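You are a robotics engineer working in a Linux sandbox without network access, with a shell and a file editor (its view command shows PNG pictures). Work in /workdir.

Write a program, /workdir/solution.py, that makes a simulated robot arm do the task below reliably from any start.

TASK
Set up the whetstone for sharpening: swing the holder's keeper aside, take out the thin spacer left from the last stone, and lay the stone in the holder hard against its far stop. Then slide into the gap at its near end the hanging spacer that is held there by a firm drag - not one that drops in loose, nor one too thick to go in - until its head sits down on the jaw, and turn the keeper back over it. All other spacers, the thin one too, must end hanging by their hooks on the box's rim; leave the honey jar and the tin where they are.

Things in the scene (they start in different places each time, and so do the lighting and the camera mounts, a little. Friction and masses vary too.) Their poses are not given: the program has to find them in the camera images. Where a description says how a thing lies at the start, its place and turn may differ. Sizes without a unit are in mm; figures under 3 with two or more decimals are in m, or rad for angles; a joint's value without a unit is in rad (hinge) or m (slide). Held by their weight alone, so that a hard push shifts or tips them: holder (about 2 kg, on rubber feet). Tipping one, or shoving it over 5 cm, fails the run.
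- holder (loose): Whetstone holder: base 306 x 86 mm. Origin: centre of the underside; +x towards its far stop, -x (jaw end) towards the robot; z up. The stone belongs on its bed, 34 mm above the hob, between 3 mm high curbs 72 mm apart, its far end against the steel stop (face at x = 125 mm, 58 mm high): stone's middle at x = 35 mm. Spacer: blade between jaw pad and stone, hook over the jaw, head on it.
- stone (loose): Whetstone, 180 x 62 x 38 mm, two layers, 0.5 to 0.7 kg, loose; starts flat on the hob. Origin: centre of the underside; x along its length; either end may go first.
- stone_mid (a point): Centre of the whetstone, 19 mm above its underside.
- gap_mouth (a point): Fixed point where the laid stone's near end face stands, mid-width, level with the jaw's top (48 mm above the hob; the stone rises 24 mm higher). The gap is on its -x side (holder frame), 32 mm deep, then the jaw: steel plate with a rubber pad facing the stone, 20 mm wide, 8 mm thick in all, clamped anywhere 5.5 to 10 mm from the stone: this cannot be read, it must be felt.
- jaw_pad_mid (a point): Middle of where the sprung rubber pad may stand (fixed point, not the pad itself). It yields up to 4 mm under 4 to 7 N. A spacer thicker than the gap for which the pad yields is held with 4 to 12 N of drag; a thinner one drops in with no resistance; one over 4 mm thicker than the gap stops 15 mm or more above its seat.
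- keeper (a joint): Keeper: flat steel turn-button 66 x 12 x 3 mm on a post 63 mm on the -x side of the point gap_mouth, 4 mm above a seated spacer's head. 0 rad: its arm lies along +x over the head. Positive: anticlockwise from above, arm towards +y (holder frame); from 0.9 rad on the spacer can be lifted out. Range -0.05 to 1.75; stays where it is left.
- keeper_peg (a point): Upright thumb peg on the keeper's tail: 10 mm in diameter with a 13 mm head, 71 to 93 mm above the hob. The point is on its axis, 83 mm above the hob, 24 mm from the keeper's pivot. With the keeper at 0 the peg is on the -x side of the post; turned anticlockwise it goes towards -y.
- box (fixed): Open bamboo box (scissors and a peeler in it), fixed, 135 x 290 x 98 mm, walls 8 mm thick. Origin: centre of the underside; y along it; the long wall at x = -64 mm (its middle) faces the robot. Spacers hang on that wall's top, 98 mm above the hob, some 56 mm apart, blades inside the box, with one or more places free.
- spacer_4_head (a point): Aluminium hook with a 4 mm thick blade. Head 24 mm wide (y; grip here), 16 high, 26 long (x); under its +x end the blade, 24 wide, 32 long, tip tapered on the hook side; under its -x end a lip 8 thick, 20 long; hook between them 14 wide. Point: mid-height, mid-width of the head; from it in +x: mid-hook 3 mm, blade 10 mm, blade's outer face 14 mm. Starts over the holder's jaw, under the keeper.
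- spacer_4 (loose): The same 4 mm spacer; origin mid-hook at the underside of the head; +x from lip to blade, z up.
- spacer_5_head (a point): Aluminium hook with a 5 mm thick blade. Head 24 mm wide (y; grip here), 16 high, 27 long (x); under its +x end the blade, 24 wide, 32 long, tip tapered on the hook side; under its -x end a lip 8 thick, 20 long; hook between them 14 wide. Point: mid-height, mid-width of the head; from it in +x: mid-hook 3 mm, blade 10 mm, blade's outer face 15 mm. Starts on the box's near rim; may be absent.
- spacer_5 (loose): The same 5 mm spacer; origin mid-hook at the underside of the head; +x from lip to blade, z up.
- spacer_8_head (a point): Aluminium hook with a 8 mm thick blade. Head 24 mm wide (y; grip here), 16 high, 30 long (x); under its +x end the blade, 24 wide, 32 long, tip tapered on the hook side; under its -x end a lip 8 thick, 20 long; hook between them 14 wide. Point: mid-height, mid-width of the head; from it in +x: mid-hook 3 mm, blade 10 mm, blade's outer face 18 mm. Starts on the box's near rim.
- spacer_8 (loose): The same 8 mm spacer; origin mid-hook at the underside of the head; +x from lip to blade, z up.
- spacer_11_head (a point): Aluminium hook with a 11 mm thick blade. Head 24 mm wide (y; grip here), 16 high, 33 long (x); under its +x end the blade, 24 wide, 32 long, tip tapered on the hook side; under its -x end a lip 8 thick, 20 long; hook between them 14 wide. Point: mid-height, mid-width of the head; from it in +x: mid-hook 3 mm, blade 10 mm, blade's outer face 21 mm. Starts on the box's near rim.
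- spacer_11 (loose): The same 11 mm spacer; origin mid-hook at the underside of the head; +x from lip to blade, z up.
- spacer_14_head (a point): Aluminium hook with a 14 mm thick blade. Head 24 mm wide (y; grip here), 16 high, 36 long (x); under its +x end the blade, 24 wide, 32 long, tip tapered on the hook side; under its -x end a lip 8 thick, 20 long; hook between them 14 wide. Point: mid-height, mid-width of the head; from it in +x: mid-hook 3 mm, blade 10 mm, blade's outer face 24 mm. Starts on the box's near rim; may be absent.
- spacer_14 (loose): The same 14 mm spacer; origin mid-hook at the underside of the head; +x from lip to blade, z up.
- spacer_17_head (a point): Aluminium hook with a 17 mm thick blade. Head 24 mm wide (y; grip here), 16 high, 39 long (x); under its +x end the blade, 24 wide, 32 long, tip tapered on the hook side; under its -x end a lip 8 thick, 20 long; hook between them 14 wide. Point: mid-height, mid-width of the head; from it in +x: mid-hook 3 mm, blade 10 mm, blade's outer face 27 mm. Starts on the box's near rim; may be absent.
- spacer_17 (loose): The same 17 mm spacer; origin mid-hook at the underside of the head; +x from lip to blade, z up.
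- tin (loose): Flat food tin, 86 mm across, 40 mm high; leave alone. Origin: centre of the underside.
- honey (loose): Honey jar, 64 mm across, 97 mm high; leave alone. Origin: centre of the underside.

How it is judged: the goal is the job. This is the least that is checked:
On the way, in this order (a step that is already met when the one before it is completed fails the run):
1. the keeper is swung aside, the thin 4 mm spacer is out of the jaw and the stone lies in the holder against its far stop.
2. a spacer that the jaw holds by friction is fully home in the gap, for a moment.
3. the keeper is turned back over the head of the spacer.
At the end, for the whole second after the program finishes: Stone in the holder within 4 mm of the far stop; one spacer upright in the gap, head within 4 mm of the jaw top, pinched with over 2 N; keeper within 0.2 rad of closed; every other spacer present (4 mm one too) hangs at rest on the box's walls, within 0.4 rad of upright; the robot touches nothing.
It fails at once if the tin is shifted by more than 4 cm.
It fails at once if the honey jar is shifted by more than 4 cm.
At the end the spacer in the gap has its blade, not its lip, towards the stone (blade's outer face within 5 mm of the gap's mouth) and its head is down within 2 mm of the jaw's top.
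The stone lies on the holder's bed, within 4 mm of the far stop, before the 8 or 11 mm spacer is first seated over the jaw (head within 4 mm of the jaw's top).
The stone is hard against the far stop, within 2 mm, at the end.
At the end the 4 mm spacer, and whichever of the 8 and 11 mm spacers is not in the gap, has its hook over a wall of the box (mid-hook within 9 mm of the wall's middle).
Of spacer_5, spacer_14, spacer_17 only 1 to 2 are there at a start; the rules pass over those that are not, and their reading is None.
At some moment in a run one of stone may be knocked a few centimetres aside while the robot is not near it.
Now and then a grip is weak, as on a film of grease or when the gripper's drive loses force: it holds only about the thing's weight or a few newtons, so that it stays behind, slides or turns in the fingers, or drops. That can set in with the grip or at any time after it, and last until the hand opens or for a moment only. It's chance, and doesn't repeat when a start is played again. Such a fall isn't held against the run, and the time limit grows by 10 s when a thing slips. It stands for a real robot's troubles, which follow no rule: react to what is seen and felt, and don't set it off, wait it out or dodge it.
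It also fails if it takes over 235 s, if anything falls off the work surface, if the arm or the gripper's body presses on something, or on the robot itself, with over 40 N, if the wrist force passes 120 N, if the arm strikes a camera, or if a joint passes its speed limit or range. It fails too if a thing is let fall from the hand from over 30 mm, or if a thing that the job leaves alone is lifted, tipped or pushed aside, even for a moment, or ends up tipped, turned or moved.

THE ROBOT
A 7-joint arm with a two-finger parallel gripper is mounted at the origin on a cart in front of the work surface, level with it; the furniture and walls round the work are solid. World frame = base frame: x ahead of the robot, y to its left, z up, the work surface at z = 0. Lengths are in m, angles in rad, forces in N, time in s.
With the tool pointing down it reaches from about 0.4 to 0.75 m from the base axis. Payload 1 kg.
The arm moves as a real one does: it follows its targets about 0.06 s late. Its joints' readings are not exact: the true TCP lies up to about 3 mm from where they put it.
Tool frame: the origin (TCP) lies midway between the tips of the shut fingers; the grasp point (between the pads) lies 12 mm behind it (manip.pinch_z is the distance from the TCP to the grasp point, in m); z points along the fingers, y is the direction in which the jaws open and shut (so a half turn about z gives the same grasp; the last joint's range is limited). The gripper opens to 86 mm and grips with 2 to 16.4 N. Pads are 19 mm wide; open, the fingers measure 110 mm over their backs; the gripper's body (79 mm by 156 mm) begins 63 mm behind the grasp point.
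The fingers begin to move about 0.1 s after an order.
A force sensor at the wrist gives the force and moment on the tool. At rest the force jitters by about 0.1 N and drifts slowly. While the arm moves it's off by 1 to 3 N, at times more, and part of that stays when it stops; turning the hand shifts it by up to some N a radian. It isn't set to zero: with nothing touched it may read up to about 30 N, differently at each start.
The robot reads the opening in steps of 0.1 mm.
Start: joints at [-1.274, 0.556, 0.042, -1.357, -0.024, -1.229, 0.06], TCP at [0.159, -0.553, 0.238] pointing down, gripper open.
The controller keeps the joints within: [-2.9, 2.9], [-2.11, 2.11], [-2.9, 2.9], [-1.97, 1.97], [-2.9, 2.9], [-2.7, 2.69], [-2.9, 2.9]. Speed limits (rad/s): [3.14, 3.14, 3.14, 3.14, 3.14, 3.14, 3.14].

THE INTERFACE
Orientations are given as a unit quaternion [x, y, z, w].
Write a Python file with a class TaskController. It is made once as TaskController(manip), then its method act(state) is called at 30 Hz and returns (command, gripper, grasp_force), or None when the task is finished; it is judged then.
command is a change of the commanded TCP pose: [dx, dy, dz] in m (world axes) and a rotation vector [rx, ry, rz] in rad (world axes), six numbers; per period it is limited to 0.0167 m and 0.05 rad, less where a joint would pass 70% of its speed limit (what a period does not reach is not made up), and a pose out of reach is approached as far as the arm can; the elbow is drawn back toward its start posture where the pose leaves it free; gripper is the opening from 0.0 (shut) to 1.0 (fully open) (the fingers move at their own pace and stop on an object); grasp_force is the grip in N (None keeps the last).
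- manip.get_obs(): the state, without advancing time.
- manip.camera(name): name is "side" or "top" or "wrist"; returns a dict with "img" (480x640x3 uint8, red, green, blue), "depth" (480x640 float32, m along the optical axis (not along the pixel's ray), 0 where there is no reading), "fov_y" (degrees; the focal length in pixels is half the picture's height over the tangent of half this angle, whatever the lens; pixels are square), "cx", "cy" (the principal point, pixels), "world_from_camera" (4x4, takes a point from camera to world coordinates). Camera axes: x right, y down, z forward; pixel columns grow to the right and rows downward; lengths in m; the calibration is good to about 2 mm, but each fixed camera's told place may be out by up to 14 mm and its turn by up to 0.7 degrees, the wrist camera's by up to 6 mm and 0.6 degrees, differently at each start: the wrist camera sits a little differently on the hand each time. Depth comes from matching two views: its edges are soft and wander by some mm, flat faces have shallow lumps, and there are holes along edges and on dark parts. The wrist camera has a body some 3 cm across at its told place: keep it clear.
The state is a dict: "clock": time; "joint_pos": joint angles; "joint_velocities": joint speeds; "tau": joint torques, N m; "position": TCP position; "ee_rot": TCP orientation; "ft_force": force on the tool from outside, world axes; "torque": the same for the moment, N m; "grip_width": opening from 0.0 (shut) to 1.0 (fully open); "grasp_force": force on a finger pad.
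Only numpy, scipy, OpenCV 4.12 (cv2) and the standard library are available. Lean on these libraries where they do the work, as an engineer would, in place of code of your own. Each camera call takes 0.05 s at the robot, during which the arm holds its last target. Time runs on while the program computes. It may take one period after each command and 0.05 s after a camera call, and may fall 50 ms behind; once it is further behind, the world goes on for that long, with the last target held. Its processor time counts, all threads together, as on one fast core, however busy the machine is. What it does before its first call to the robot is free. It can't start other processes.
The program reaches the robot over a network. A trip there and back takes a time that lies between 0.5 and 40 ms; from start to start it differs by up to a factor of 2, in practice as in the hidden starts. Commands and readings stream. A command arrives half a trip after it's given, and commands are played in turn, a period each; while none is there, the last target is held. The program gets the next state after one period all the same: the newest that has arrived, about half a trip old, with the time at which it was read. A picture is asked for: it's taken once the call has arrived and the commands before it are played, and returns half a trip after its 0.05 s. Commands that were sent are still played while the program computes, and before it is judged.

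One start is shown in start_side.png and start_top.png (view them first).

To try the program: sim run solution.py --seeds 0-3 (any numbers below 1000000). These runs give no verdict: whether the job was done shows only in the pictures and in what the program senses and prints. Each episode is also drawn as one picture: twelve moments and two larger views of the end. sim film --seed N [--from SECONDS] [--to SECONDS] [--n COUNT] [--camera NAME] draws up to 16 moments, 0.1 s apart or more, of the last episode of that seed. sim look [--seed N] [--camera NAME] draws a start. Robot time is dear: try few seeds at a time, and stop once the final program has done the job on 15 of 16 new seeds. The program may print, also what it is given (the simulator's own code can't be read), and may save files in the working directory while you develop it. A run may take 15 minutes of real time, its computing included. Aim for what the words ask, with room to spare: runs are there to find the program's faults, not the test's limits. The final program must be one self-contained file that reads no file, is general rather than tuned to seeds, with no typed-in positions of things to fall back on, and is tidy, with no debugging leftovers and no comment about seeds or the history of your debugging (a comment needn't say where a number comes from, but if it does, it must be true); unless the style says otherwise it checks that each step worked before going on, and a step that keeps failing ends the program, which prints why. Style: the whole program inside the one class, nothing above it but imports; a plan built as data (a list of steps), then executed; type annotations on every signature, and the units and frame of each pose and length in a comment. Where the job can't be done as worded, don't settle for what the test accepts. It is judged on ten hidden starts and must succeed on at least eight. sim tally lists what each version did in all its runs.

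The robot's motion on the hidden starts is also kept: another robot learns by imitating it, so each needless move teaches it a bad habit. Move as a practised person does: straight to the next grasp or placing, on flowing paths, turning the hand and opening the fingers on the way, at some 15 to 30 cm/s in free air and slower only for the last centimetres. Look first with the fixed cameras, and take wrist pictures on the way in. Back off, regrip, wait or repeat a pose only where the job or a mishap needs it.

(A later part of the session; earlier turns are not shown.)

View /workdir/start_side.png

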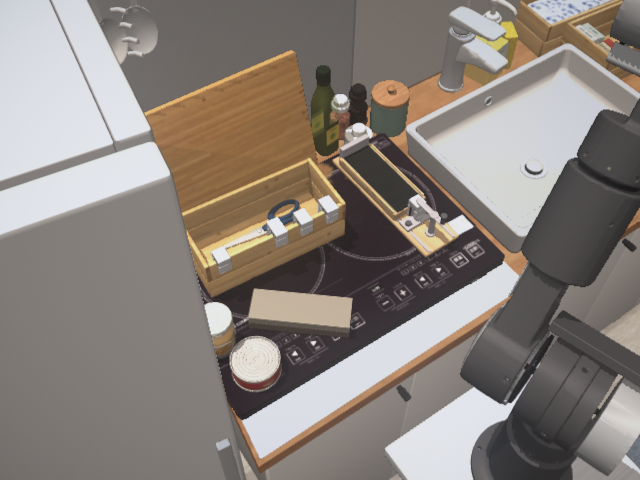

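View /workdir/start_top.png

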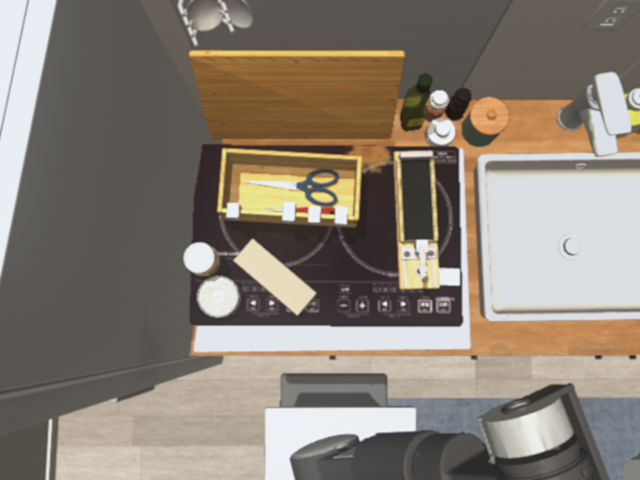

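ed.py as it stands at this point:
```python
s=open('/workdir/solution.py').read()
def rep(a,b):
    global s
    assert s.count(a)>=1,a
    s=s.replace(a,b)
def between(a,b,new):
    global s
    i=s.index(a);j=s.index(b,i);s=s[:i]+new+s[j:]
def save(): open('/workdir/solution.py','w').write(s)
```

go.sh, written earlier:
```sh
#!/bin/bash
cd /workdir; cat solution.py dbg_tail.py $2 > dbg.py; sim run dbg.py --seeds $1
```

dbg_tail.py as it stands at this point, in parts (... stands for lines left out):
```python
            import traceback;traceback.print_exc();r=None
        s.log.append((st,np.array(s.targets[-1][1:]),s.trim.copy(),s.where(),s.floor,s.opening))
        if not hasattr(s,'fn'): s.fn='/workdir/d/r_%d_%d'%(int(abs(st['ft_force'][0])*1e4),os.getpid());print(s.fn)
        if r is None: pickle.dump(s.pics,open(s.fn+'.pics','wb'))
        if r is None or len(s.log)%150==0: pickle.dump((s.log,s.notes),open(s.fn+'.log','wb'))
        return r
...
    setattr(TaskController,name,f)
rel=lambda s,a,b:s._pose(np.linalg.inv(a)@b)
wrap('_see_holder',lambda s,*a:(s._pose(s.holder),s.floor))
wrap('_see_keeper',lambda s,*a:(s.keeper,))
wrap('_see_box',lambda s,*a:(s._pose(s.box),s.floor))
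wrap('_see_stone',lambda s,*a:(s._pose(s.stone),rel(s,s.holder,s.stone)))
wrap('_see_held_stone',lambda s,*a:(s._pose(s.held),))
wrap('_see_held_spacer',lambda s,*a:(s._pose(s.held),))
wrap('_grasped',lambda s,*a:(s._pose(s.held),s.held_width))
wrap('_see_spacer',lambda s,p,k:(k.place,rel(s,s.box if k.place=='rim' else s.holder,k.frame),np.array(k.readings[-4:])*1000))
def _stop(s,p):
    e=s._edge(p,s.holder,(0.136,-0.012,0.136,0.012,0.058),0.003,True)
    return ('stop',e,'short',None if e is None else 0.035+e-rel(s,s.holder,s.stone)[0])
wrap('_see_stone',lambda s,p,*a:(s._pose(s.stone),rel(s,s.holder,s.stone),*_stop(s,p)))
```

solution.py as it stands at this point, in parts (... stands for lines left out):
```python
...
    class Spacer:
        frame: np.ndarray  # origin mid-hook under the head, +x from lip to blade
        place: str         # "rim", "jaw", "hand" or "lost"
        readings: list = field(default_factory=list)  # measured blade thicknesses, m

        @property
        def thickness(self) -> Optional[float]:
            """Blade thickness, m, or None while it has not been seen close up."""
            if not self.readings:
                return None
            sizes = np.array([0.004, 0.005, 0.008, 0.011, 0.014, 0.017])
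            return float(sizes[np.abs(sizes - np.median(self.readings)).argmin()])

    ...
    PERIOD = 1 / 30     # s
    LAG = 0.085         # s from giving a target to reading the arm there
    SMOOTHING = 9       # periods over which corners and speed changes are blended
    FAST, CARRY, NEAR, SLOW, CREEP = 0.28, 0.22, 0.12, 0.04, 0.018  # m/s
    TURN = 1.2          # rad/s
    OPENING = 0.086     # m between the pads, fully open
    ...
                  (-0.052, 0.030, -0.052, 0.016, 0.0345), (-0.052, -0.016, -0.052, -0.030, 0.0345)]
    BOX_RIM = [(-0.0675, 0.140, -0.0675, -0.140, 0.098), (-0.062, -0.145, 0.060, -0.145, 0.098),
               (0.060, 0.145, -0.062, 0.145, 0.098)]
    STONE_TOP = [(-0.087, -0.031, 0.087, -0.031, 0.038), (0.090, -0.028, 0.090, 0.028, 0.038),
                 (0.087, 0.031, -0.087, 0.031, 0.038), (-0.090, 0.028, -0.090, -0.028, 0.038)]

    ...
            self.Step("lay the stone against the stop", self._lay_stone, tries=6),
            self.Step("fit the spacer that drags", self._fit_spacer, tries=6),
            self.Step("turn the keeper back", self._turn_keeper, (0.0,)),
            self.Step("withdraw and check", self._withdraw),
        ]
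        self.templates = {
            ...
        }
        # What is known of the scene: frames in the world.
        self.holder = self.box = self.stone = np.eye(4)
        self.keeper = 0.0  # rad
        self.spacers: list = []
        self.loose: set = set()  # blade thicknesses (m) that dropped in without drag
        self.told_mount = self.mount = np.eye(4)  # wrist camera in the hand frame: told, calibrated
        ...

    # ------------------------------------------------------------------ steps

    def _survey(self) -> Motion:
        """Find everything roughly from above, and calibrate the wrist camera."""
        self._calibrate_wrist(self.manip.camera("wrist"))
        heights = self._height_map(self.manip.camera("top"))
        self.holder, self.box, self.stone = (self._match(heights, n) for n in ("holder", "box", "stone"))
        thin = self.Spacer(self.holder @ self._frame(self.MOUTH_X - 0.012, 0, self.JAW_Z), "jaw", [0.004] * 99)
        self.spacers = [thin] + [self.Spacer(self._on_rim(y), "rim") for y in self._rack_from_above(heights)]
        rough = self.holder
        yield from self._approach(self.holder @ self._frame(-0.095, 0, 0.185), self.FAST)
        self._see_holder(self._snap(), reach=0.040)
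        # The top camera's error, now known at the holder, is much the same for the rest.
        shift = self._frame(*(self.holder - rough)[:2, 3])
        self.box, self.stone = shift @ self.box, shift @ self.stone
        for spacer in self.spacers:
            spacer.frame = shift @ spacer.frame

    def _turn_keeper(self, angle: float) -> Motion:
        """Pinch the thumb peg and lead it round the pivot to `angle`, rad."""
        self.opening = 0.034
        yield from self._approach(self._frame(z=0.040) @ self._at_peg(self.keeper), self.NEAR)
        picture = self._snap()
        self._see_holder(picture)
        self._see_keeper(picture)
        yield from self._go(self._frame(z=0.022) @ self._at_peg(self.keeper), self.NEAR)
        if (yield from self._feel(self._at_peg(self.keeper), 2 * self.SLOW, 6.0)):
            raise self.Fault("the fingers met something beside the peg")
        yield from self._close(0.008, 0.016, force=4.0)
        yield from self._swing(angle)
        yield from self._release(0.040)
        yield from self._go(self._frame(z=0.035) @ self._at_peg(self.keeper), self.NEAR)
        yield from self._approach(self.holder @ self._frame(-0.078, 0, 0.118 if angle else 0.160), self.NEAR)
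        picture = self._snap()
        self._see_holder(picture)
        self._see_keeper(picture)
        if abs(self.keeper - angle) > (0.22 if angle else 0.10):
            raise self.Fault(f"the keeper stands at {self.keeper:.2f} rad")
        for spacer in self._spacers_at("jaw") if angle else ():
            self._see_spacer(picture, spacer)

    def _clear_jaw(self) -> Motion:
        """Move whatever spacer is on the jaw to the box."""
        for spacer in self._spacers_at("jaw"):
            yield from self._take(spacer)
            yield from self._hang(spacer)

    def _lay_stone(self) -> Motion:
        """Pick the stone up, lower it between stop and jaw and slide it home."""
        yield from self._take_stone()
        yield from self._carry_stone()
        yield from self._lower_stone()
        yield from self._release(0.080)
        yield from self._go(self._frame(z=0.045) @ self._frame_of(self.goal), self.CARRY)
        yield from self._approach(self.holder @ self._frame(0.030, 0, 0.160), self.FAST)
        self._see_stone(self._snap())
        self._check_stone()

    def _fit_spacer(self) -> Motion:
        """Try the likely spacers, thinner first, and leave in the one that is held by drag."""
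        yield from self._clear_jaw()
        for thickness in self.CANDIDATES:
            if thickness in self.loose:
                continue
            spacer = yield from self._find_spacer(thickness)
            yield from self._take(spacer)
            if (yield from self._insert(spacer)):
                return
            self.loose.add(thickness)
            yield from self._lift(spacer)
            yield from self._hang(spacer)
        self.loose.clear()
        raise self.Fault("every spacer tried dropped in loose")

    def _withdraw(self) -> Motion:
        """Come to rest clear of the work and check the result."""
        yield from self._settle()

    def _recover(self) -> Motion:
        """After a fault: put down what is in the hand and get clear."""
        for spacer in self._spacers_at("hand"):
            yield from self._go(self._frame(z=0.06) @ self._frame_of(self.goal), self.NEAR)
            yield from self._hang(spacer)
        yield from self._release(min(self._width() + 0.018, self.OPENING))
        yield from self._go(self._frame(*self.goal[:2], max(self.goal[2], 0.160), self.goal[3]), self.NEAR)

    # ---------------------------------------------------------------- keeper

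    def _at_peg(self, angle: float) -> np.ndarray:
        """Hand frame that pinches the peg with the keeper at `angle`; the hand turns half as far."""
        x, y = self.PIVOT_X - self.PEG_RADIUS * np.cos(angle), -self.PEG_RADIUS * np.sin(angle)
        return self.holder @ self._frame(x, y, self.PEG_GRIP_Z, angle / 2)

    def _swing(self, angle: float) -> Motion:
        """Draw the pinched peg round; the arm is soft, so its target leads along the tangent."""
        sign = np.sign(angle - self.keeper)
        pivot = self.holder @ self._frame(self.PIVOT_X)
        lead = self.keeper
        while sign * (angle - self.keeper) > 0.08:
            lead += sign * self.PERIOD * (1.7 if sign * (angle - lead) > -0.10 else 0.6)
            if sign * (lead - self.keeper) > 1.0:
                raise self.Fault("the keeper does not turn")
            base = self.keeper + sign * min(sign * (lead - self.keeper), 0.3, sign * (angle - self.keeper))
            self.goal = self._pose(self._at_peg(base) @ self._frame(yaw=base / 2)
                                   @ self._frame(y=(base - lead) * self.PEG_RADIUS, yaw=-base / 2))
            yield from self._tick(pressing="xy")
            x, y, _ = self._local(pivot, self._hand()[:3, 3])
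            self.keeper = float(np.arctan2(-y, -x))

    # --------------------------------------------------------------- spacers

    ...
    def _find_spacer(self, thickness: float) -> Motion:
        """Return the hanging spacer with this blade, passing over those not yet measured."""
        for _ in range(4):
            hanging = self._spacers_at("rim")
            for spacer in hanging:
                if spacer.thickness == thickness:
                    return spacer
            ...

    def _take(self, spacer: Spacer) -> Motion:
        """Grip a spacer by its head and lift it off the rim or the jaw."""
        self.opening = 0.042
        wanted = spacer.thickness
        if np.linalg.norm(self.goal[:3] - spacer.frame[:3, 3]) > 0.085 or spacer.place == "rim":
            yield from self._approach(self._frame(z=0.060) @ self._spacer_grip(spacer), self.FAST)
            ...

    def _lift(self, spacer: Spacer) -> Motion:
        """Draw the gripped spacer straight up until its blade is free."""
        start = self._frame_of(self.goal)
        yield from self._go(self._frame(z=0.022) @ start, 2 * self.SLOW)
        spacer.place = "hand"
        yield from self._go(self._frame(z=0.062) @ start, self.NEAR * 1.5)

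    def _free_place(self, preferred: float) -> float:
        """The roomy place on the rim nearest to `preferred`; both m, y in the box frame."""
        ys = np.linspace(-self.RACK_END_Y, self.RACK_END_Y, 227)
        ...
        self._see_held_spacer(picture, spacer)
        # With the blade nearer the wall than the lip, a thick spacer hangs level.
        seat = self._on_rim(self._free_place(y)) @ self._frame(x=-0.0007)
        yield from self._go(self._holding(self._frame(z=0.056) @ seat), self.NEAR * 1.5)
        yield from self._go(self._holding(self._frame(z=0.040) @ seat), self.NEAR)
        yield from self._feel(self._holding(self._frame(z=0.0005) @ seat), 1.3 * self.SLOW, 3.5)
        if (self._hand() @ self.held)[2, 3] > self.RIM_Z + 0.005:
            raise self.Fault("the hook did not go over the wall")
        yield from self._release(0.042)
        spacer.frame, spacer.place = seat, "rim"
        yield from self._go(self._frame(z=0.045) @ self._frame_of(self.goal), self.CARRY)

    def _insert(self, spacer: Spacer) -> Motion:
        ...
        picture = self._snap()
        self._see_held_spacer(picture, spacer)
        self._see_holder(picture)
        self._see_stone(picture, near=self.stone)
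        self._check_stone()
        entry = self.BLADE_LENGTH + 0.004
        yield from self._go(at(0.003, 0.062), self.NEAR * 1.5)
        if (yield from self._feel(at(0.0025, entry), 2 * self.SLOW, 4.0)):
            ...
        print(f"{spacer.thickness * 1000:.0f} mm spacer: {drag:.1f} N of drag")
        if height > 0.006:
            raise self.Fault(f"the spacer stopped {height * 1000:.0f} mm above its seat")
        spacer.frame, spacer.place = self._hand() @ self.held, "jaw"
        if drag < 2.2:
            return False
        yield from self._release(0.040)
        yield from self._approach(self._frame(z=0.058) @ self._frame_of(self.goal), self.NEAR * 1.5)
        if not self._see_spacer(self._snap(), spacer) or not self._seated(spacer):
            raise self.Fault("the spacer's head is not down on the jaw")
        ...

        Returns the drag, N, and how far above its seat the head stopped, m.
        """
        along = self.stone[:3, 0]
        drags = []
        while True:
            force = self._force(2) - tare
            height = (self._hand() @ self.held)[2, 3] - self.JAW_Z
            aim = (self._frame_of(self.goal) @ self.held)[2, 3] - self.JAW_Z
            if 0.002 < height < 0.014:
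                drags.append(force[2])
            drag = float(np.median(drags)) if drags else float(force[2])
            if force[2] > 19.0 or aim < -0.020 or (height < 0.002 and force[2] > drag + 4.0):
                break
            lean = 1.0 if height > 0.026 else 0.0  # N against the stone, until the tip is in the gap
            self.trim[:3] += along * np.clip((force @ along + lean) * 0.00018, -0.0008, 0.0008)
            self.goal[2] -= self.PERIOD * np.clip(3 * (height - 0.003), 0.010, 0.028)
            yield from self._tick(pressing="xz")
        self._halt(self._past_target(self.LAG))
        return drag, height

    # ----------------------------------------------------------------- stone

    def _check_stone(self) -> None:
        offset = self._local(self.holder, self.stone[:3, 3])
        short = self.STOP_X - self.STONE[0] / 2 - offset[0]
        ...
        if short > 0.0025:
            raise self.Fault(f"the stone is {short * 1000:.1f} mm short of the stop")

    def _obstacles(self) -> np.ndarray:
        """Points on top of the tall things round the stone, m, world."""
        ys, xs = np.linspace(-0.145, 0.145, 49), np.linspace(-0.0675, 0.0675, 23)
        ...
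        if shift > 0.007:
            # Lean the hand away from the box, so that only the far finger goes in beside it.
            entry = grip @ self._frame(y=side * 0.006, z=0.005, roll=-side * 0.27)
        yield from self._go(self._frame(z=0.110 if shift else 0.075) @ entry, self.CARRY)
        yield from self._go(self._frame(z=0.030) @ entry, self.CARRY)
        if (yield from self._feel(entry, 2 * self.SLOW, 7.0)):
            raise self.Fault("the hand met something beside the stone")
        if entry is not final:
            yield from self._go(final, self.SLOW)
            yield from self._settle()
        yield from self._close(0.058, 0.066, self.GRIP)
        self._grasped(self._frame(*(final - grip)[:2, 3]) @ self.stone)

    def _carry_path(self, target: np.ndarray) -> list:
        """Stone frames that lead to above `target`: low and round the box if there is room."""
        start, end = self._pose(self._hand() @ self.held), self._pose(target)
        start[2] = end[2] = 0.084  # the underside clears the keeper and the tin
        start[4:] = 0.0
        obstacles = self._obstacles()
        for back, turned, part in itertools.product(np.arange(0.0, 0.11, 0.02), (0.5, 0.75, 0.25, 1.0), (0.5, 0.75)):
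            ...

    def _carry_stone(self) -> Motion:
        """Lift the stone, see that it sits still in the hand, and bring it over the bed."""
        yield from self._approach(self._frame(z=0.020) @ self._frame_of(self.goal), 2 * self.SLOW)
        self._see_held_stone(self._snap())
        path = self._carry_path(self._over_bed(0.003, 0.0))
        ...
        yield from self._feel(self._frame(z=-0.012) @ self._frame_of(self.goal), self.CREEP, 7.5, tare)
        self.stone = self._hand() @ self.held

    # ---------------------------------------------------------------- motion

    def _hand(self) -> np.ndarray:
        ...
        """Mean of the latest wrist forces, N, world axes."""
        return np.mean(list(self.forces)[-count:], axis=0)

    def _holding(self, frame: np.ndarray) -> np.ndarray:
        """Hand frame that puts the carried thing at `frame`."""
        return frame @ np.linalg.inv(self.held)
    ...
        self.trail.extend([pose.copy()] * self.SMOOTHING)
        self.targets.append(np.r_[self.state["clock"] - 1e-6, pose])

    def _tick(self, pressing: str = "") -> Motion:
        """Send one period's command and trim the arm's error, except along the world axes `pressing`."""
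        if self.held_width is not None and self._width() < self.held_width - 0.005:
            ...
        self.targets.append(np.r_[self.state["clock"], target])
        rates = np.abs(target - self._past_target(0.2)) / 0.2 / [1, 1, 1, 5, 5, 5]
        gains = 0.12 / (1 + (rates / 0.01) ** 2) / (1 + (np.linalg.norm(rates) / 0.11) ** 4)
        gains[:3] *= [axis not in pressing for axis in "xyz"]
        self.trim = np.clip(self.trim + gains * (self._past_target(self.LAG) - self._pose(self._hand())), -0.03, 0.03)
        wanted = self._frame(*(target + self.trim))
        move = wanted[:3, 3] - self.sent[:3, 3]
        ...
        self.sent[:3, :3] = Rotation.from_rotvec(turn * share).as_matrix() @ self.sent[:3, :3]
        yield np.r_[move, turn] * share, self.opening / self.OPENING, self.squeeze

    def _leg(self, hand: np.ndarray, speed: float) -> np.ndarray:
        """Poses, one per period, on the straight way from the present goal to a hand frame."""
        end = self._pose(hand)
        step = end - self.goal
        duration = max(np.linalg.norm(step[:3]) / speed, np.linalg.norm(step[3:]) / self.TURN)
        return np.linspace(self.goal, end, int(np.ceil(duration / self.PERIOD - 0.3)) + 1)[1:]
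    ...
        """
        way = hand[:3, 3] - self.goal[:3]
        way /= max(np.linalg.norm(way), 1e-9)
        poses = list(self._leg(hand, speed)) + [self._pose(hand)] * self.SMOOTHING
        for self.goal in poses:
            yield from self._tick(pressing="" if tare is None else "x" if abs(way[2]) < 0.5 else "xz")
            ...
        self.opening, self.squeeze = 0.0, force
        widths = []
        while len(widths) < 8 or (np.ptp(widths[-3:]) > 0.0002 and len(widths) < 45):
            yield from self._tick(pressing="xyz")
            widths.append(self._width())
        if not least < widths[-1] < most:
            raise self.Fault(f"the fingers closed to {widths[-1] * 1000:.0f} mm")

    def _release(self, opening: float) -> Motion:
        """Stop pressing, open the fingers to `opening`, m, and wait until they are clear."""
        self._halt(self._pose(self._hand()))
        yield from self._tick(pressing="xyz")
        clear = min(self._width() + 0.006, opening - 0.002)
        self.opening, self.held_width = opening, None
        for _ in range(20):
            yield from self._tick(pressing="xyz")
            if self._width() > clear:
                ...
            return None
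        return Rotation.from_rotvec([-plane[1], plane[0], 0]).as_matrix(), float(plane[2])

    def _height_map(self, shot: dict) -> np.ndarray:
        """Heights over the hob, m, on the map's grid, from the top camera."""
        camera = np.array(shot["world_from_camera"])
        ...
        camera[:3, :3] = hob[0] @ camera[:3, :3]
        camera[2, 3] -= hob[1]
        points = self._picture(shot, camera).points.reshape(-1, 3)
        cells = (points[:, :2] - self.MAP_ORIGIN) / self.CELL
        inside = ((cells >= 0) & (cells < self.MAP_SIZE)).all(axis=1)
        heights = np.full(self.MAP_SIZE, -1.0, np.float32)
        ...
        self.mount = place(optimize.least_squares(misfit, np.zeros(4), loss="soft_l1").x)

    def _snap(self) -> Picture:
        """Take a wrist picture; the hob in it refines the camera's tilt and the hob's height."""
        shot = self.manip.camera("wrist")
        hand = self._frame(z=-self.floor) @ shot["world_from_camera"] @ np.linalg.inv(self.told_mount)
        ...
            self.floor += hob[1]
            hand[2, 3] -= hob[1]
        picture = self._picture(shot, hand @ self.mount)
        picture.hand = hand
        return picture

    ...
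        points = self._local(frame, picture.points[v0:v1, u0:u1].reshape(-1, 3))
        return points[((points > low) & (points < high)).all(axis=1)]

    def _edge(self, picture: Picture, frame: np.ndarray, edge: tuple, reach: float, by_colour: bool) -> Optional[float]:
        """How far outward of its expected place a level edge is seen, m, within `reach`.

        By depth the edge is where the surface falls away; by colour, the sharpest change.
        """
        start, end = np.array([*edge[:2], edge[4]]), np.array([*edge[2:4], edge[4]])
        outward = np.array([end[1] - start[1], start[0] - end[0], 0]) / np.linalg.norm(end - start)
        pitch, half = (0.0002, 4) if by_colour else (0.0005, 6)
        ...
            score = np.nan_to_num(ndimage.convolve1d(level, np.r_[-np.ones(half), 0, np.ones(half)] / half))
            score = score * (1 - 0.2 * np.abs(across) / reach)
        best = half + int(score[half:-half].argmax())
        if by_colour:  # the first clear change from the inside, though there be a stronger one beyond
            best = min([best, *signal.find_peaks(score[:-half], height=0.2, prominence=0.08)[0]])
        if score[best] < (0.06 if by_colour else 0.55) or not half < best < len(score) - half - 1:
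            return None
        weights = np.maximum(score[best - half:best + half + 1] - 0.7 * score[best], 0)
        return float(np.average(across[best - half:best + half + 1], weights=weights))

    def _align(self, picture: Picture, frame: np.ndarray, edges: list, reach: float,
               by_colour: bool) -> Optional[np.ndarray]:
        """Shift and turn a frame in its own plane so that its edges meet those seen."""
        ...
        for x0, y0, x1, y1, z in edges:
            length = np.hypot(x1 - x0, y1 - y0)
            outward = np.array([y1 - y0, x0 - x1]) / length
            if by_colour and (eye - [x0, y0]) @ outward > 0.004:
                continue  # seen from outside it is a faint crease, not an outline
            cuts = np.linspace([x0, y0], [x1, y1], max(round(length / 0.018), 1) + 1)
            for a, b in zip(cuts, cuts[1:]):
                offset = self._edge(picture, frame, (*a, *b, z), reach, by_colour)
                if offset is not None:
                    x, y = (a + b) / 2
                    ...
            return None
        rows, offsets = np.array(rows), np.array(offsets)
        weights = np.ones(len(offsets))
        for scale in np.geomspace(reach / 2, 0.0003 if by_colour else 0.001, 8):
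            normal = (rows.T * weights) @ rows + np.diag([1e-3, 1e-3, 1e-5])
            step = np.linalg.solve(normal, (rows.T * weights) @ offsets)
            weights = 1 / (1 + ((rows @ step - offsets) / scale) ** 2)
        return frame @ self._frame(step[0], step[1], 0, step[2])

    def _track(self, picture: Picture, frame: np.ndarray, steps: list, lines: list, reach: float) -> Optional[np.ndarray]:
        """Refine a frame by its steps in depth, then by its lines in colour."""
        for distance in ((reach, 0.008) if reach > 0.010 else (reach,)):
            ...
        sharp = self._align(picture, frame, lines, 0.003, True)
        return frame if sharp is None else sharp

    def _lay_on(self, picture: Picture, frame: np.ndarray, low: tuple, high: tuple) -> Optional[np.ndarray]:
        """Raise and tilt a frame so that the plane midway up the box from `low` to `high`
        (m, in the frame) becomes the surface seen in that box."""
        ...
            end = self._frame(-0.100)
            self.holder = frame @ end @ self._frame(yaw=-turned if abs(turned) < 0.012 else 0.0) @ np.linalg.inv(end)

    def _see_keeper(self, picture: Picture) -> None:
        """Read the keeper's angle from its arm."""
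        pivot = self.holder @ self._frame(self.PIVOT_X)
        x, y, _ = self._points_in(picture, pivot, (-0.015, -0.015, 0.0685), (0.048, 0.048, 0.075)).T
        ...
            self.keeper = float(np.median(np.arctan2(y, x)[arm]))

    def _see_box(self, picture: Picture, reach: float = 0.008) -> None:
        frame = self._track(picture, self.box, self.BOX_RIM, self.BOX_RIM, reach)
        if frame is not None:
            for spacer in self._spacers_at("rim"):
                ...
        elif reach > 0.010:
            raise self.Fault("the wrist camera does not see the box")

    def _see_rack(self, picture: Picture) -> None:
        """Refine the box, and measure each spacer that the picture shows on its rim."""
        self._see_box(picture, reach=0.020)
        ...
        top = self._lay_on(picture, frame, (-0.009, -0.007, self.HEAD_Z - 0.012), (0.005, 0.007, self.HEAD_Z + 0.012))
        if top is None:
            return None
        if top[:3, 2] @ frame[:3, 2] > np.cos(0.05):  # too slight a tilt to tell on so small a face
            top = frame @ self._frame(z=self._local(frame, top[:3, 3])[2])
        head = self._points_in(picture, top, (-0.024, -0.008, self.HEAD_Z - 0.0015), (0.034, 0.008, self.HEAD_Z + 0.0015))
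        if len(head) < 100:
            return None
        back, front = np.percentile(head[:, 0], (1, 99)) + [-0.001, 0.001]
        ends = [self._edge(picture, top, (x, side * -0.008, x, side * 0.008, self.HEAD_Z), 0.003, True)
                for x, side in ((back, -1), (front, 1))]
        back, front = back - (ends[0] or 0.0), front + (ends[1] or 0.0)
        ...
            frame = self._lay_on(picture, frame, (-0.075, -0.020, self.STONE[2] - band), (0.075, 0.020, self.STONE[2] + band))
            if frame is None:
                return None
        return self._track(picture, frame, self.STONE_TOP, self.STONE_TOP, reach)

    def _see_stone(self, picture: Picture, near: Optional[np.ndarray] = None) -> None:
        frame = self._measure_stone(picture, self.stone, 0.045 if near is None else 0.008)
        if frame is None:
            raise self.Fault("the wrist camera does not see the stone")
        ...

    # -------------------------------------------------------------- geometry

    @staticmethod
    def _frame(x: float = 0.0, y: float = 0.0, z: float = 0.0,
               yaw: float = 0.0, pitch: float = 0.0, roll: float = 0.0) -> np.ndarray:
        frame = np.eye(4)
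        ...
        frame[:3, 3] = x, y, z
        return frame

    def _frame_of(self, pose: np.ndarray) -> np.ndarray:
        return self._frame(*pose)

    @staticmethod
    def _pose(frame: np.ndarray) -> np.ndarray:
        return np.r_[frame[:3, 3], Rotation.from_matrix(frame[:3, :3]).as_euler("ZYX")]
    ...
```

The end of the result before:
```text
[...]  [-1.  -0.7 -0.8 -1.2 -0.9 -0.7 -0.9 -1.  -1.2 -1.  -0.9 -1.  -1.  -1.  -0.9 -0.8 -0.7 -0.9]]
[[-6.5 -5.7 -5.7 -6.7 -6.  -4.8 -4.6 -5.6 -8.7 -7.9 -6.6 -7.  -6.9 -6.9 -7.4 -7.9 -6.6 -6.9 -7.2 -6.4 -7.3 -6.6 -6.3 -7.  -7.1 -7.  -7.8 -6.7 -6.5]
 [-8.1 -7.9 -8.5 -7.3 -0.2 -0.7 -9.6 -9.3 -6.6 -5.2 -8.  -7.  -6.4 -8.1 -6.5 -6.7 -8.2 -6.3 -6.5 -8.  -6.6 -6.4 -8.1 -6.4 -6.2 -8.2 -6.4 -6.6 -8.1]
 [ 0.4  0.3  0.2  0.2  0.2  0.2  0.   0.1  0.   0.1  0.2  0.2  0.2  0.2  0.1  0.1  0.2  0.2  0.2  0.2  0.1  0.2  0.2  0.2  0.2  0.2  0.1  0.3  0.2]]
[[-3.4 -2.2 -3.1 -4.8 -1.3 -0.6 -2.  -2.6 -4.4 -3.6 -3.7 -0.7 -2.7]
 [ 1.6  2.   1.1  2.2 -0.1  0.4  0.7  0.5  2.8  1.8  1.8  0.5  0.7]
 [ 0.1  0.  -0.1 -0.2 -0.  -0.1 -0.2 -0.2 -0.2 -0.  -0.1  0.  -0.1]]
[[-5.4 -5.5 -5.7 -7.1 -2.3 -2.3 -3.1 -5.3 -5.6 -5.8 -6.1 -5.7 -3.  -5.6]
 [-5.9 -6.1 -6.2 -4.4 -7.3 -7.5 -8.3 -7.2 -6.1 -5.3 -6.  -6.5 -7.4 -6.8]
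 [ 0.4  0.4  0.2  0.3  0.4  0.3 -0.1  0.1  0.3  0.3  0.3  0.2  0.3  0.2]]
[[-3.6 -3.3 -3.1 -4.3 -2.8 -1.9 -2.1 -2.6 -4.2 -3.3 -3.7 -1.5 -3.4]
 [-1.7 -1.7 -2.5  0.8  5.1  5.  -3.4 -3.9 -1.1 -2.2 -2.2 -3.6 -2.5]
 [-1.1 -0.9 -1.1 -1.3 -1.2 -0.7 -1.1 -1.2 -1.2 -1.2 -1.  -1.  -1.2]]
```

```bash
cd /workdir; python3 - <<'E'
from ed import *
rep('''    FLIP = np''','''    WRIST_HEIGHT, WRIST_ROOM = 0.309, 0.120  # m: wrist centre above the TCP, and its berth from a wall
    FLIP = np''')
rep('''    STONE_TOP = [''','''    BOX_RIM_IN_DEPTH = [(-0.0655, 0.140, -0.0655, -0.140, 0.098), (-0.062, -0.144, 0.060, -0.144, 0.098),
                        (0.060, 0.144, -0.062, 0.144, 0.098)]  # depth blurs a thin wall narrower
    STOP_BACK = (0.1368, -0.012, 0.1368, 0.012, 0.058)
    STONE_TOP = [''')
rep('''        self.keeper = 0.0  # rad
''','''        self.fridge = np.eye(4)  # on the tall wall left of the hob, +y into it
        self.keeper = 0.0  # rad
        self.stone_place = "loose"  # "loose", "hand" or "laid"
''')
rep('''self.Step("withdraw and check", self._withdraw),''','''self.Step("come to rest", self._settle),''')
between('''    def _survey(''','''    # ---------------------------------------------------------------- keeper''','''    def _survey(self) -> Motion:
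        """Calibrate the wrist camera, find everything roughly from above, and the holder exactly."""
        self._calibrate_wrist(self.manip.camera("wrist"))
        points = self._points_from_above()
        heights = self._height_map(points)
        self.holder, self.box, self.stone = (self._match(heights, n) for n in ("holder", "box", "stone"))
        self.fridge = self._wall_beside_box(points)
        thin = self.Spacer(self.holder @ self._frame(self.MOUTH_X - 0.012, 0, self.JAW_Z), "jaw", thin=True)
        self.spacers = [thin] + [self.Spacer(self._on_rim(y), "rim") for y in self._rack_from_above(heights)]
        rough = self.holder
        yield from self._approach(self.holder @ self._frame(-0.095, 0, 0.185), self.FAST)
        picture = self._snap()
        self.mount = np.linalg.inv(picture.hand) @ picture.camera  # keeps the tilt that levelled the hob
        self._see_holder(picture, reach=0.040)
        # The top camera's error, now known at the holder, is much the same for the rest.
        shift = self._frame(*(self.holder - rough)[:2, 3])
        self.box, self.stone, self.fridge = shift @ self.box, shift @ self.stone, shift @ self.fridge
        for spacer in self.spacers:
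            spacer.frame = shift @ spacer.frame

    def _turn_keeper(self, angle: float) -> Motion:
        """Pinch the thumb peg and lead it round the pivot to `angle`, rad."""
        self.opening = 0.034
        yield from self._approach(self._frame(z=0.040) @ self._at_peg(self.keeper), self.BRISK)
        picture = self._snap()
        self._see_holder(picture)
        self._see_keeper(picture)
        yield from self._go(self._frame(z=0.022) @ self._at_peg(self.keeper), self.NEAR)
        if (yield from self._feel(self._at_peg(self.keeper), 2 * self.SLOW, 6.0)):
            raise self.Fault("the fingers met something beside the peg")
        yield from self._close(0.008, 0.016, force=4.0)
        yield from self._swing(angle)
        yield from self._release(0.040)
        yield from self._go(self._frame(z=0.038) @ self._at_peg(self.keeper), self.BRISK)
        yield from self._approach(self.holder @ self._frame(-0.075, 0, 0.118 if angle else 0.160), self.BRISK)
        picture = self._snap()
        self._see_holder(picture)
        self._see_keeper(picture)
        if abs(self.keeper - angle) > (0.20 if angle else 0.11):
            raise self.Fault(f"the keeper stands at {self.keeper:.2f} rad")
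        for spacer in self._spacers_at("jaw") if angle else ():
            self._see_spacer(picture, spacer)

    def _clear_jaw(self) -> Motion:
        """Move whatever spacer is on the jaw to the box."""
        for spacer in self._spacers_at("jaw"):
            yield from self._take(spacer)
            yield from self._hang(spacer)

    def _lay_stone(self) -> Motion:
        """Pick the stone up, lower it between stop and jaw and slide it home."""
        yield from self._take_stone()
        if not self._on_bed():
            yield from self._carry_stone()
        yield from self._lower_stone()
        yield from self._push_stone_home()
        yield from self._release(0.082)
        self.stone, self.stone_place = self._hand() @ self.held, "laid"
        yield from self._go(self._above(0.045), self.CARRY)
        yield from self._approach(self.holder @ self._frame(0.035, 0, 0.160), self.FAST)
        self._check_stone(self._snap())

    def _fit_spacer(self) -> Motion:
        """Try the likely spacers, thinner first, and leave in the one that is held by drag."""
        if self.stone_place != "laid":
            yield from self._clear_jaw()
            yield from self._lay_stone()
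        for thickness in self.CANDIDATES:
            if thickness in self.loose:
                continue
            if all(spacer.thickness != thickness for spacer in self._spacers_at("jaw")):
                yield from self._clear_jaw()
            spacer = yield from self._find_spacer(thickness)
            yield from self._take(spacer)
            if (yield from self._insert(spacer)):
                return
            self.loose.add(thickness)
            yield from self._lift(spacer)
            yield from self._hang(spacer)
        self.loose.clear()
        raise self.Fault("every spacer tried dropped in loose")

    def _recover(self) -> Motion:
        """After a fault: put down what is in the hand, get clear and fetch what has fallen."""
        if self.held_width is not None:
            if self.stone_place == "hand":
                yield from self._feel(self._above(-self.goal[2]), self.SLOW, 4.0, self._force(3))
            for spacer in self._spacers_at("hand"):
                yield from self._go(self._above(0.050), self.NEAR)
                yield from self._hang(spacer)
        if self.stone_place == "hand":
            x, y, _, yaw, _, _ = self._pose(self._hand() @ self.held)
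            self.stone, self.stone_place = self._frame(x, y, 0, yaw), "loose"
        for spacer in self._spacers_at("hand"):
            spacer.place = "lost"
        yield from self._release(max(self.opening, min(self._width() + 0.018, self.OPENING)))
        yield from self._go(self._frame(*self.goal[:2], max(self.goal[2], 0.160), self.goal[3]), self.BRISK)
        for spacer in self._spacers_at("lost"):
            yield from self._retrieve(spacer)

''')
rep('''        readings: list = field(default_factory=list)  # measured blade thicknesses, m
''','''        thin: bool = False  # the one left from the last stone
        readings: list = field(default_factory=list)  # measured blade thicknesses, m
''')
rep('''            if not self.readings:
                return None
            sizes = np.array([0.004, 0.005,''','''            if self.thin or not self.readings:
                return 0.004 if self.thin else None
            sizes = np.array([0.005,''')
rep("FAST, CARRY, NEAR, SLOW, CREEP = 0.28, 0.22, 0.12,","FAST, CARRY, BRISK, NEAR, SLOW, CREEP = 0.28, 0.22, 0.18, 0.12,")
rep("self.NEAR * 1.5","self.BRISK")
rep('''            yield from self._tick(pressing="xy")
            x, y, _ = self._local(pivot, self._hand()[:3, 3])
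            self.keeper = float(np.arctan2(-y, -x))
''','''            yield from self._tick(pressing="xyz")
            x, y, _ = self._local(pivot, self._hand()[:3, 3])
            self.keeper = float(np.arctan2(-y, -x))
        self._halt(self._pose(self._at_peg(angle)))
''')
rep('''            hanging = self._spacers_at("rim")
            for spacer in hanging:''','''            hanging = self._spacers_at("rim")
            for spacer in self._spacers_at("jaw") + hanging:''')
between('''        self.opening = 0.042
        wanted''','''            picture = self._snap()''','''        self.opening = 0.040
        wanted = spacer.thickness
        lookout = self._frame(z=0.062) @ self._spacer_grip(spacer)
        if np.linalg.norm(self.goal[:3] - lookout[:3, 3]) > 0.020:  # else it has just been seen from here
            yield from self._arc_to(lookout, self.FAST)
''')
between('''        start = self._frame_of(self.goal)
        yield from self._go(self._frame(z=0.022)''','''    def _free_place''','''        rise = 0.062 if spacer.place == "jaw" and self.stone_place == "laid" else 0.042
        spacer.place = "hand"
        yield from self._go(self._above(0.020), 2 * self.SLOW)
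        yield from self._go(self._above(rise), self.BRISK)

    def _retrieve(self, spacer: Spacer) -> Motion:
        yield from self._arc_to(self._frame(z=0.075) @ self._spacer_grip(spacer), self.FAST)
        if not self._see_spacer(self._snap(), spacer):
            raise self.Fault("a spacer is lost")
        spacer.place = "rim" if spacer.frame[2, 3] > 0.085 else "jaw"

''')
rep('''        yield from self._release(0.042)
        spacer.frame, spacer.place = seat, "rim"
        yield from self._go(self._frame(z=0.045) @ self._frame_of(self.goal), self.CARRY)''','''        yield from self._release(0.040)
        spacer.frame, spacer.place = seat, "rim"
        yield from self._go(self._above(0.045), self.CARRY)''')
rep("self.RIM_Z + 0.005:","self.RIM_Z + 0.008:")
rep('''        self._see_stone(picture, near=self.stone)
        self._check_stone()
''','''        self._check_stone(picture)
''')
rep('''        spacer.frame, spacer.place = self._hand() @ self.held, "jaw"
''','''        spacer.frame, spacer.place = self._hand() @ self.held, "jaw"
        if height < -0.003:
            raise self.Fault("the fingers slid down the spacer")
''')
between('''        along = self.stone[:3, 0]
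        drags''','''    # ----------------------------------------------------------------- stone''','''        along = self.stone[:3, 0]
        drags = []
        for _ in range(150):
            force = self._force(2) - tare
            height = (self._hand() @ self.held)[2, 3] - self.JAW_Z
            if 0.002 < height < 0.012:
                drags.append(force[2])
            drag = float(np.median(drags)) if drags else float(force[2])
            if force[2] > 19.0 or height < -0.004 or (height < 0.002 and force[2] > drag + 4.0):
                break
            lean = 1.0 if height > 0.026 else 0.0  # N against the stone, until the tip is in the gap
            self._give(along * (force @ along + lean))
            self.goal[2] -= self.PERIOD * np.clip(3 * (height - 0.003), 0.010, 0.028)
            yield from self._tick(pressing="xz")
        # Stand where the hand is; the sideways offset that left it free of force becomes trim.
        here = self._pose(self._hand())
        self.trim[:2] += self.goal[:2] - here[:2]
        self._halt(np.r_[here[:3], self.goal[3:]])
        return drag, height

''')
between('''    def _check_stone(''','''    def _obstacles''','''    def _on_bed(self) -> bool:
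        _, y, z = self._local(self.holder, self.stone[:3, 3])
        return abs(z - self.BED_Z) < 0.0015 and abs(y) < 0.007 and self.stone[2, 2] > np.cos(0.025)

    def _check_stone(self, picture: Picture) -> None:
        """See that the stone lies on the bed, against the stop."""
        self.stone_place = "loose"
        frame = self._measure_stone(picture, self.stone, 0.014)
        if frame is None:
            raise self.Fault("the stone is not seen on the bed")
        self.stone = frame
        if not self._on_bed():
            raise self.Fault("the stone does not lie flat on the bed")
        stop = self.STOP_X + (self._edge(picture, self.holder, self.STOP_BACK, 0.003, "colour") or 0.0)
        short = stop - self.STONE[0] / 2 - self._local(self.holder, self.stone[:3, 3])[0]
        if short > 0.0015:
            raise self.Fault(f"the stone is {short * 1000:.1f} mm short of the stop")
        self.stone_place = "laid"

''')
rep('''        picture = self._snap()
        self._see_stone(picture)
        grip =''','''        self._see_stone(self._snap())
        grip =''')
rep('''        yield from self._go(self._frame(z=0.110 if shift else 0.075) @ entry, self.CARRY)
        yield from self._go(self._frame(z=0.030) @ entry, self.CARRY)
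        if (yield from self._feel(entry, 2 * self.SLOW, 7.0)):
            raise self.Fault("the hand met something beside the stone")
''','''        for height in (0.085, 0.032):
            yield from self._go(self._frame(*self.stone[:3, 2] * height) @ entry, self.CARRY)
        yield from self._feel(entry, 2 * self.SLOW, 7.0)
        if self._local(entry, self._hand()[:3, 3])[2] > (0.012 if entry is final else 0.004):
            raise self.Fault("the hand met something beside the stone")
''')
rep('''        self._grasped(self._frame(*(final - grip)[:2, 3]) @ self.stone)
''','''        self._grasped(self.stone)
        self.stone_place = "hand"
''')
rep('''        start[2] = end[2] = 0.084  # the underside clears the keeper and the tin
''','''        start[2] = end[2] = max(start[2], 0.084)  # the underside clears the keeper and the tin
''')
between('''        yield from self._approach(self._frame(z=0.020) @ self._frame_of(self.goal), 2 * self.SLOW)''','''    # ---------------------------------------------------------------- motion''','''        gripped = self.held
        yield from self._approach(self._above(0.020), 2 * self.SLOW)
        self._see_held_stone(self._snap())
        _, _, slid, _, turned, _ = self._pose(np.linalg.inv(gripped) @ self.held)
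        if abs(slid) > 0.003 or abs(turned) > 0.06:
            raise self.Fault("the stone slides in the fingers")
        path = self._carry_path(self._over_bed(0.003, 0.0))
        for frame in path[:-1]:
            yield from self._go(self._holding(frame), self.CARRY)
        yield from self._approach(self._holding(path[-1]), self.CARRY)
        self._see_held_stone(self._snap())
        yield from self._go(self._holding(self._over_bed(0.0028, 0.033)), self.NEAR)

    def _lower_stone(self) -> Motion:
        """Bring the stone between stop and jaw to just over the bed, shifting it if it catches on either."""
        short = 0.0028
        if self._on_bed():
            yield from self._go(self._above(0.004), self.SLOW)
            yield from self._go(self._holding(self._over_bed(short, 0.004)), self.SLOW)
            yield from self._settle()
            return
        for _ in range(3):
            yield from self._feel(self._holding(self._over_bed(short, 0.0035)), self.SLOW, 4.0)
            height = (self._hand() @ self.held)[2, 3]
            if height < self.BED_Z + 0.008:
                return
            yield from self._go(self._above(0.004), self.SLOW)
            short += 0.002 if height > (self.STOP_Z + self.JAW_Z) / 2 else -0.002
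            yield from self._go(self._holding(self._over_bed(short, height + 0.004 - self.BED_Z)), self.SLOW)
        raise self.Fault("the stone does not go down between stop and jaw")

    def _push_stone_home(self) -> Motion:
        """Feel the stop with the stone, then let it down along the stop until the bed bears it."""
        along, tare = self.holder[:3, 0], self._force(8)
        if not (yield from self._feel(self._frame(*along * 0.020) @ self._above(0.0), self.CREEP, 2.5, tare)):
            raise self.Fault("the stone did not reach the stop")
        for _ in range(60):
            force = self._force(2) - tare
            if force[2] > 5.0 and (self._hand() @ self.held)[2, 3] < self.BED_Z + 0.0015 or force[2] > 10.0:
                break
            self._give((force + 4.0 * along) * [1, 1, 0])
            self.goal[2] -= self.PERIOD * self.CREEP
            yield from self._tick(pressing="xyz")
        self._halt(self._past_target(self.LAG))
        for _ in range(4):  # ease the push, so that the hand does not spring when it opens
            self._give((self._force(1) - tare) * [1, 1, 0])
            yield from self._tick(pressing="xyz")

''')
rep('''    def _holding(self''','''    def _above(self, height: float) -> np.ndarray:
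        """Hand frame `height`, m, straight above the present goal."""
        return self._frame(z=height) @ self._frame(*self.goal)

    def _holding(self''')
rep('''    def _tick(self''','''    def _give(self, force: np.ndarray) -> None:
        """Let the path yield a little, at once, to `force`, N, world axes."""
        shift = np.r_[np.clip(force * 0.00018, -0.0008, 0.0008), 0, 0, 0]
        self.goal = self.goal + shift
        self.trail.extend([pose + shift for pose in self.trail])

    def _tick(self''')
rep('''        gains[:3] *= [axis not in pressing for axis in "xyz"]
''','''        gains *= [axis not in pressing for axis in "xyz"] + [pressing != "xyz"] * 3
''')
rep('''    def _leg(self''','''    def _leaned(self, hand: np.ndarray) -> np.ndarray:
        """The hand frame, tipped about the TCP as far as keeps the wrist's housing off the fridge."""
        wrist = self._local(self.fridge, hand[:3, 3] + self.WRIST_HEIGHT * hand[:3, 2])
        angle = max(wrist[1] + self.WRIST_ROOM, 0.0) / self.WRIST_HEIGHT
        leaned = self._frame(z=0.018 * angle) @ hand  # the lower fingertip stays about as high
        leaned[:3, :3] = Rotation.from_rotvec(angle * self.fridge[:3, 0]).as_matrix() @ hand[:3, :3]
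        return leaned

    def _leg(self''')
rep('''        end = self._pose(hand)
        step = end''','''        end = self._pose(self._leaned(hand))
        step = end''')
rep("[self._pose(hand)] * self.SMOOTHING","[self._pose(self._leaned(hand))] * self.SMOOTHING")
rep('''        """Stop pressing, open the fingers to `opening`, m, and wait until they are clear."""
        self._halt(self._pose(self._hand()))
        yield from self._tick(pressing="xyz")
''','''        """Open the fingers to `opening`, m, and wait until they are clear."""
''')
rep("self._frame(z=0.058) @ self._frame_of(self.goal)","self._above(0.058)")
between('''    def _frame_of''','''    @staticmethod
    def _pose''','')
between('''    def _height_map(''','''        cells = (points''','''    def _points_from_above(self) -> np.ndarray:
        """The top camera's points, m, world, levelled on the hob."""
        shot = self.manip.camera("top")
        camera = np.array(shot["world_from_camera"])
        hob = self._hob_plane(self._picture(shot, camera, 4), camera[:3, 3], 0.025, 0.004)
        if hob is None:
            raise self.Fault("the top camera does not see the hob")
        camera[:3, :3] = hob[0] @ camera[:3, :3]
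        camera[2, 3] -= hob[1]
        return self._picture(shot, camera).points.reshape(-1, 3)

    def _wall_beside_box(self, points: np.ndarray) -> np.ndarray:
        """Frame on the upright face that stands left of the box at the height of the wrist."""
        x, y, z = points.T
        face = points[(np.abs(x - self.box[0, 3] + 0.08) < 0.12) & (y > self.box[1, 3]) & (z > 0.2) & (z < 0.55)]
        if len(face) < 200:
            return self._frame(y=np.finfo(np.float32).max)
        slope, offset = np.polyfit(face[:, 0], face[:, 1], 1)
        return self._frame(y=offset, yaw=np.arctan(slope))

    def _height_map(self, points: np.ndarray) -> np.ndarray:
        """Heights over the hob, m, on the map's grid."""
''')
rep("self._frame(y=np.finfo(np.float32).max)","self._frame(y=2.0)  # nothing there: beyond the arm's reach")
between('''        """Take a wrist picture; the hob''','''        picture.hand = hand''','''        """Take a wrist picture; with the hand empty, level it on the hob and note the hob's height."""
        shot = self.manip.camera("wrist")
        hand = self._frame(z=-self.floor) @ shot["world_from_camera"] @ np.linalg.inv(self.told_mount)
        level = hand.copy()
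        if self.held_width is None:
            hob = self._hob_plane(self._picture(shot, hand @ self.mount, 6), hand[:3, 3], 0.010, 0.0012)
            if hob is not None:
                self.floor += hob[1]
                hand[2, 3] = level[2, 3] = hand[2, 3] - hob[1]
                level[:3, :3] = hob[0] @ hand[:3, :3]
        picture = self._picture(shot, level @ self.mount)
''')
rep('''reach: float, by_colour: bool) -> Optional[float]:''','''reach: float, cue: str) -> Optional[float]:''')
rep('''        By depth the edge is where the surface falls away; by colour, the sharpest change.
        """
''','''        By the cue "depth" the edge is where the surface falls away, by "colour" it is the
        sharpest change, and by "first colour" the first clear change from the inside.
        """
        by_colour = cue != "depth"
''')
rep('''        if by_colour:  # the first clear change from the inside, though there be a stronger one beyond
''','''        if cue == "first colour":
''')
rep('''reach: float,
               by_colour: bool) -> Optional[np.ndarray]:''','''reach: float, cue: str) -> Optional[np.ndarray]:''')
rep("if by_colour and (eye",'if cue != "depth" and (eye')
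rep("z), reach, by_colour)","z), reach, cue)")
rep("0.0003 if by_colour else 0.001, 8",'0.001 if cue == "depth" else 0.0003, 8')
between('''    def _track(''','''    def _lay_on''','''    def _track(self, picture: Picture, frame: np.ndarray, steps: list, lines: list, reach: float,
               cue: str = "colour") -> Optional[np.ndarray]:
        """Refine a frame by its steps in depth, within `reach`, m, then by its lines in colour."""
        for distance in ((reach, 0.008) if reach > 0.010 else (reach,)):
            frame = self._align(picture, frame, steps, distance, "depth")
            if frame is None:
                return None
        sharp = self._align(picture, frame, lines, 0.003, cue)
        return frame if sharp is None else sharp

''')
rep("self.BOX_RIM, self.BOX_RIM,","self.BOX_RIM_IN_DEPTH, self.BOX_RIM,")
rep('''        if top[:3, 2] @ frame[:3, 2] > np.cos(0.05):  # too slight a tilt to tell on so small a face
            top = frame @ self._frame(z=self._local(frame, top[:3, 3])[2])
''','''        _, _, rise, _, pitch, _ = self._pose(np.linalg.inv(frame) @ top)
        if abs(pitch) < 0.06:  # too slight a tilt to tell on so small a face
            top = frame @ self._frame(z=rise)
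''')
rep("self.HEAD_Z), 0.003, True)",'self.HEAD_Z), 0.003, "colour")')
rep("self.STONE_TOP, self.STONE_TOP, reach)",'self.STONE_TOP, self.STONE_TOP, reach, "first colour")')
rep('''picture: Picture, near: Optional[np.ndarray] = None) -> None:
        frame = self._measure_stone(picture, self.stone, 0.045 if near is None else 0.008)''','''picture: Picture) -> None:
        frame = self._measure_stone(picture, self.stone, 0.045)''')
save()
s=open('dbg_tail.py').read()
s=s.replace("(0.136,-0.012,0.136,0.012,0.058),0.003,True","s.STOP_BACK,0.003,'colour'").replace("wrap('_see_stone',lambda s,p,*a:","wrap('_check_stone',lambda s,p,*a:")
s=s.replace("wrap('_see_keeper'","wrap('_see_stone',lambda s,*a:(s._pose(s.stone),'fridge',s._pose(s.fridge)))\nwrap('_see_keeper'").replace("wrap('_see_stone',lambda s,*a:(s._pose(s.stone),rel(s,s.holder,s.stone)))\n","")
s=s.replace("if r is None: pickle.dump(s.pics","if r is None or len(s.log)%300==0: pickle.dump(s.pics").replace("%150","%30")
open('dbg_tail.py','w').write(s)
E
grep -n "_frame_of" solution.py; mkdir -p old; mv d/r_* old; ./go.sh 3-8
```

```text
seed 3: ran (65.05 s, 0.11 s of it while the program computed)
  peaks (forces smoothed over 0.04 s; joint_speed as a share of its limit): {'wrist_N': 21.72, 'joint_speed': 0.47}
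  printed:
    /workdir/d/r_28525_2048
    8 mm spacer: 1.5 N of drag
    35.4 s: 'fit the spacer that drags', try 1: the stone is 6.7 mm short of the stop
    11 mm spacer: 7.5 N of drag
    52.0 s: 'fit the spacer that drags', try 2: the hand ran into something
    11 mm spacer: 7.0 N of drag
    Done after 63.7 s.
seed 4: ran (26.91 s)
  peaks (forces smoothed over 0.04 s; joint_speed as a share of its limit): {'wrist_N': 6.49, 'joint_speed': 0.7}
  printed:
    /workdir/d/r_72054_2051
    14.2 s: 'lay the stone against the stop', try 1: the hand met something beside the stone
    16.4 s: 'lay the stone against the stop', try 2: the hand met something beside the stone
    18.7 s: 'lay the stone against the stop', try 3: the hand met something beside the stone
    21.0 s: 'lay the stone against the stop', try 4: the hand met something beside the stone
    23.3 s: 'lay the stone against the stop', try 5: the hand met something beside the stone
    25.6 s: 'lay the stone against the stop', try 6: the hand met something beside the stone
    Giving up: could not lay the stone against the stop.
seed 5: ran (33.49 s)
  peaks (forces smoothed over 0.04 s; joint_speed as a share of its limit): {'wrist_N': 12.62, 'joint_speed': 0.4}
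  printed:
    /workdir/d/r_12856_2049
    8 mm spacer: 6.7 N of drag
    Done after 32.2 s.
seed 6: ran (45.87 s, 0.11 s of it while the program computed)
  peaks (forces smoothed over 0.04 s; joint_speed as a share of its limit): {'wrist_N': 11.88, 'joint_speed': 0.46}
  printed:
    /workdir/d/r_30328_2052
    8 mm spacer: 1.3 N of drag
    11 mm spacer: 7.0 N of drag
    Done after 44.5 s.
seed 7: ran (43.87 s)
  peaks (forces smoothed over 0.04 s; joint_speed as a share of its limit): {'wrist_N': 13.96, 'joint_speed': 0.41}
  printed:
    /workdir/d/r_16903_2080
    8 mm spacer: 2.1 N of drag
    11 mm spacer: 7.2 N of drag
    Done after 42.5 s.
seed 8: ran (33.87 s)
  peaks (forces smoothed over 0.04 s; joint_speed as a share of its limit): {'wrist_N': 12.13, 'joint_speed': 0.41}
  printed:
    /workdir/d/r_1672_2088
    8 mm spacer: 5.4 N of drag
    Done after 32.5 s.
seed 3 drawn, picture: /workdir/pics/film_34_3.png
seed 4 drawn, picture: /workdir/pics/film_34_4.png
seed 5 drawn, picture: /workdir/pics/film_34_5.png
seed 6 drawn, picture: /workdir/pics/film_34_6.png
seed 7 drawn, picture: /workdir/pics/film_34_7.png
seed 8 drawn, picture: /workdir/pics/film_34_8.png
6 run
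```

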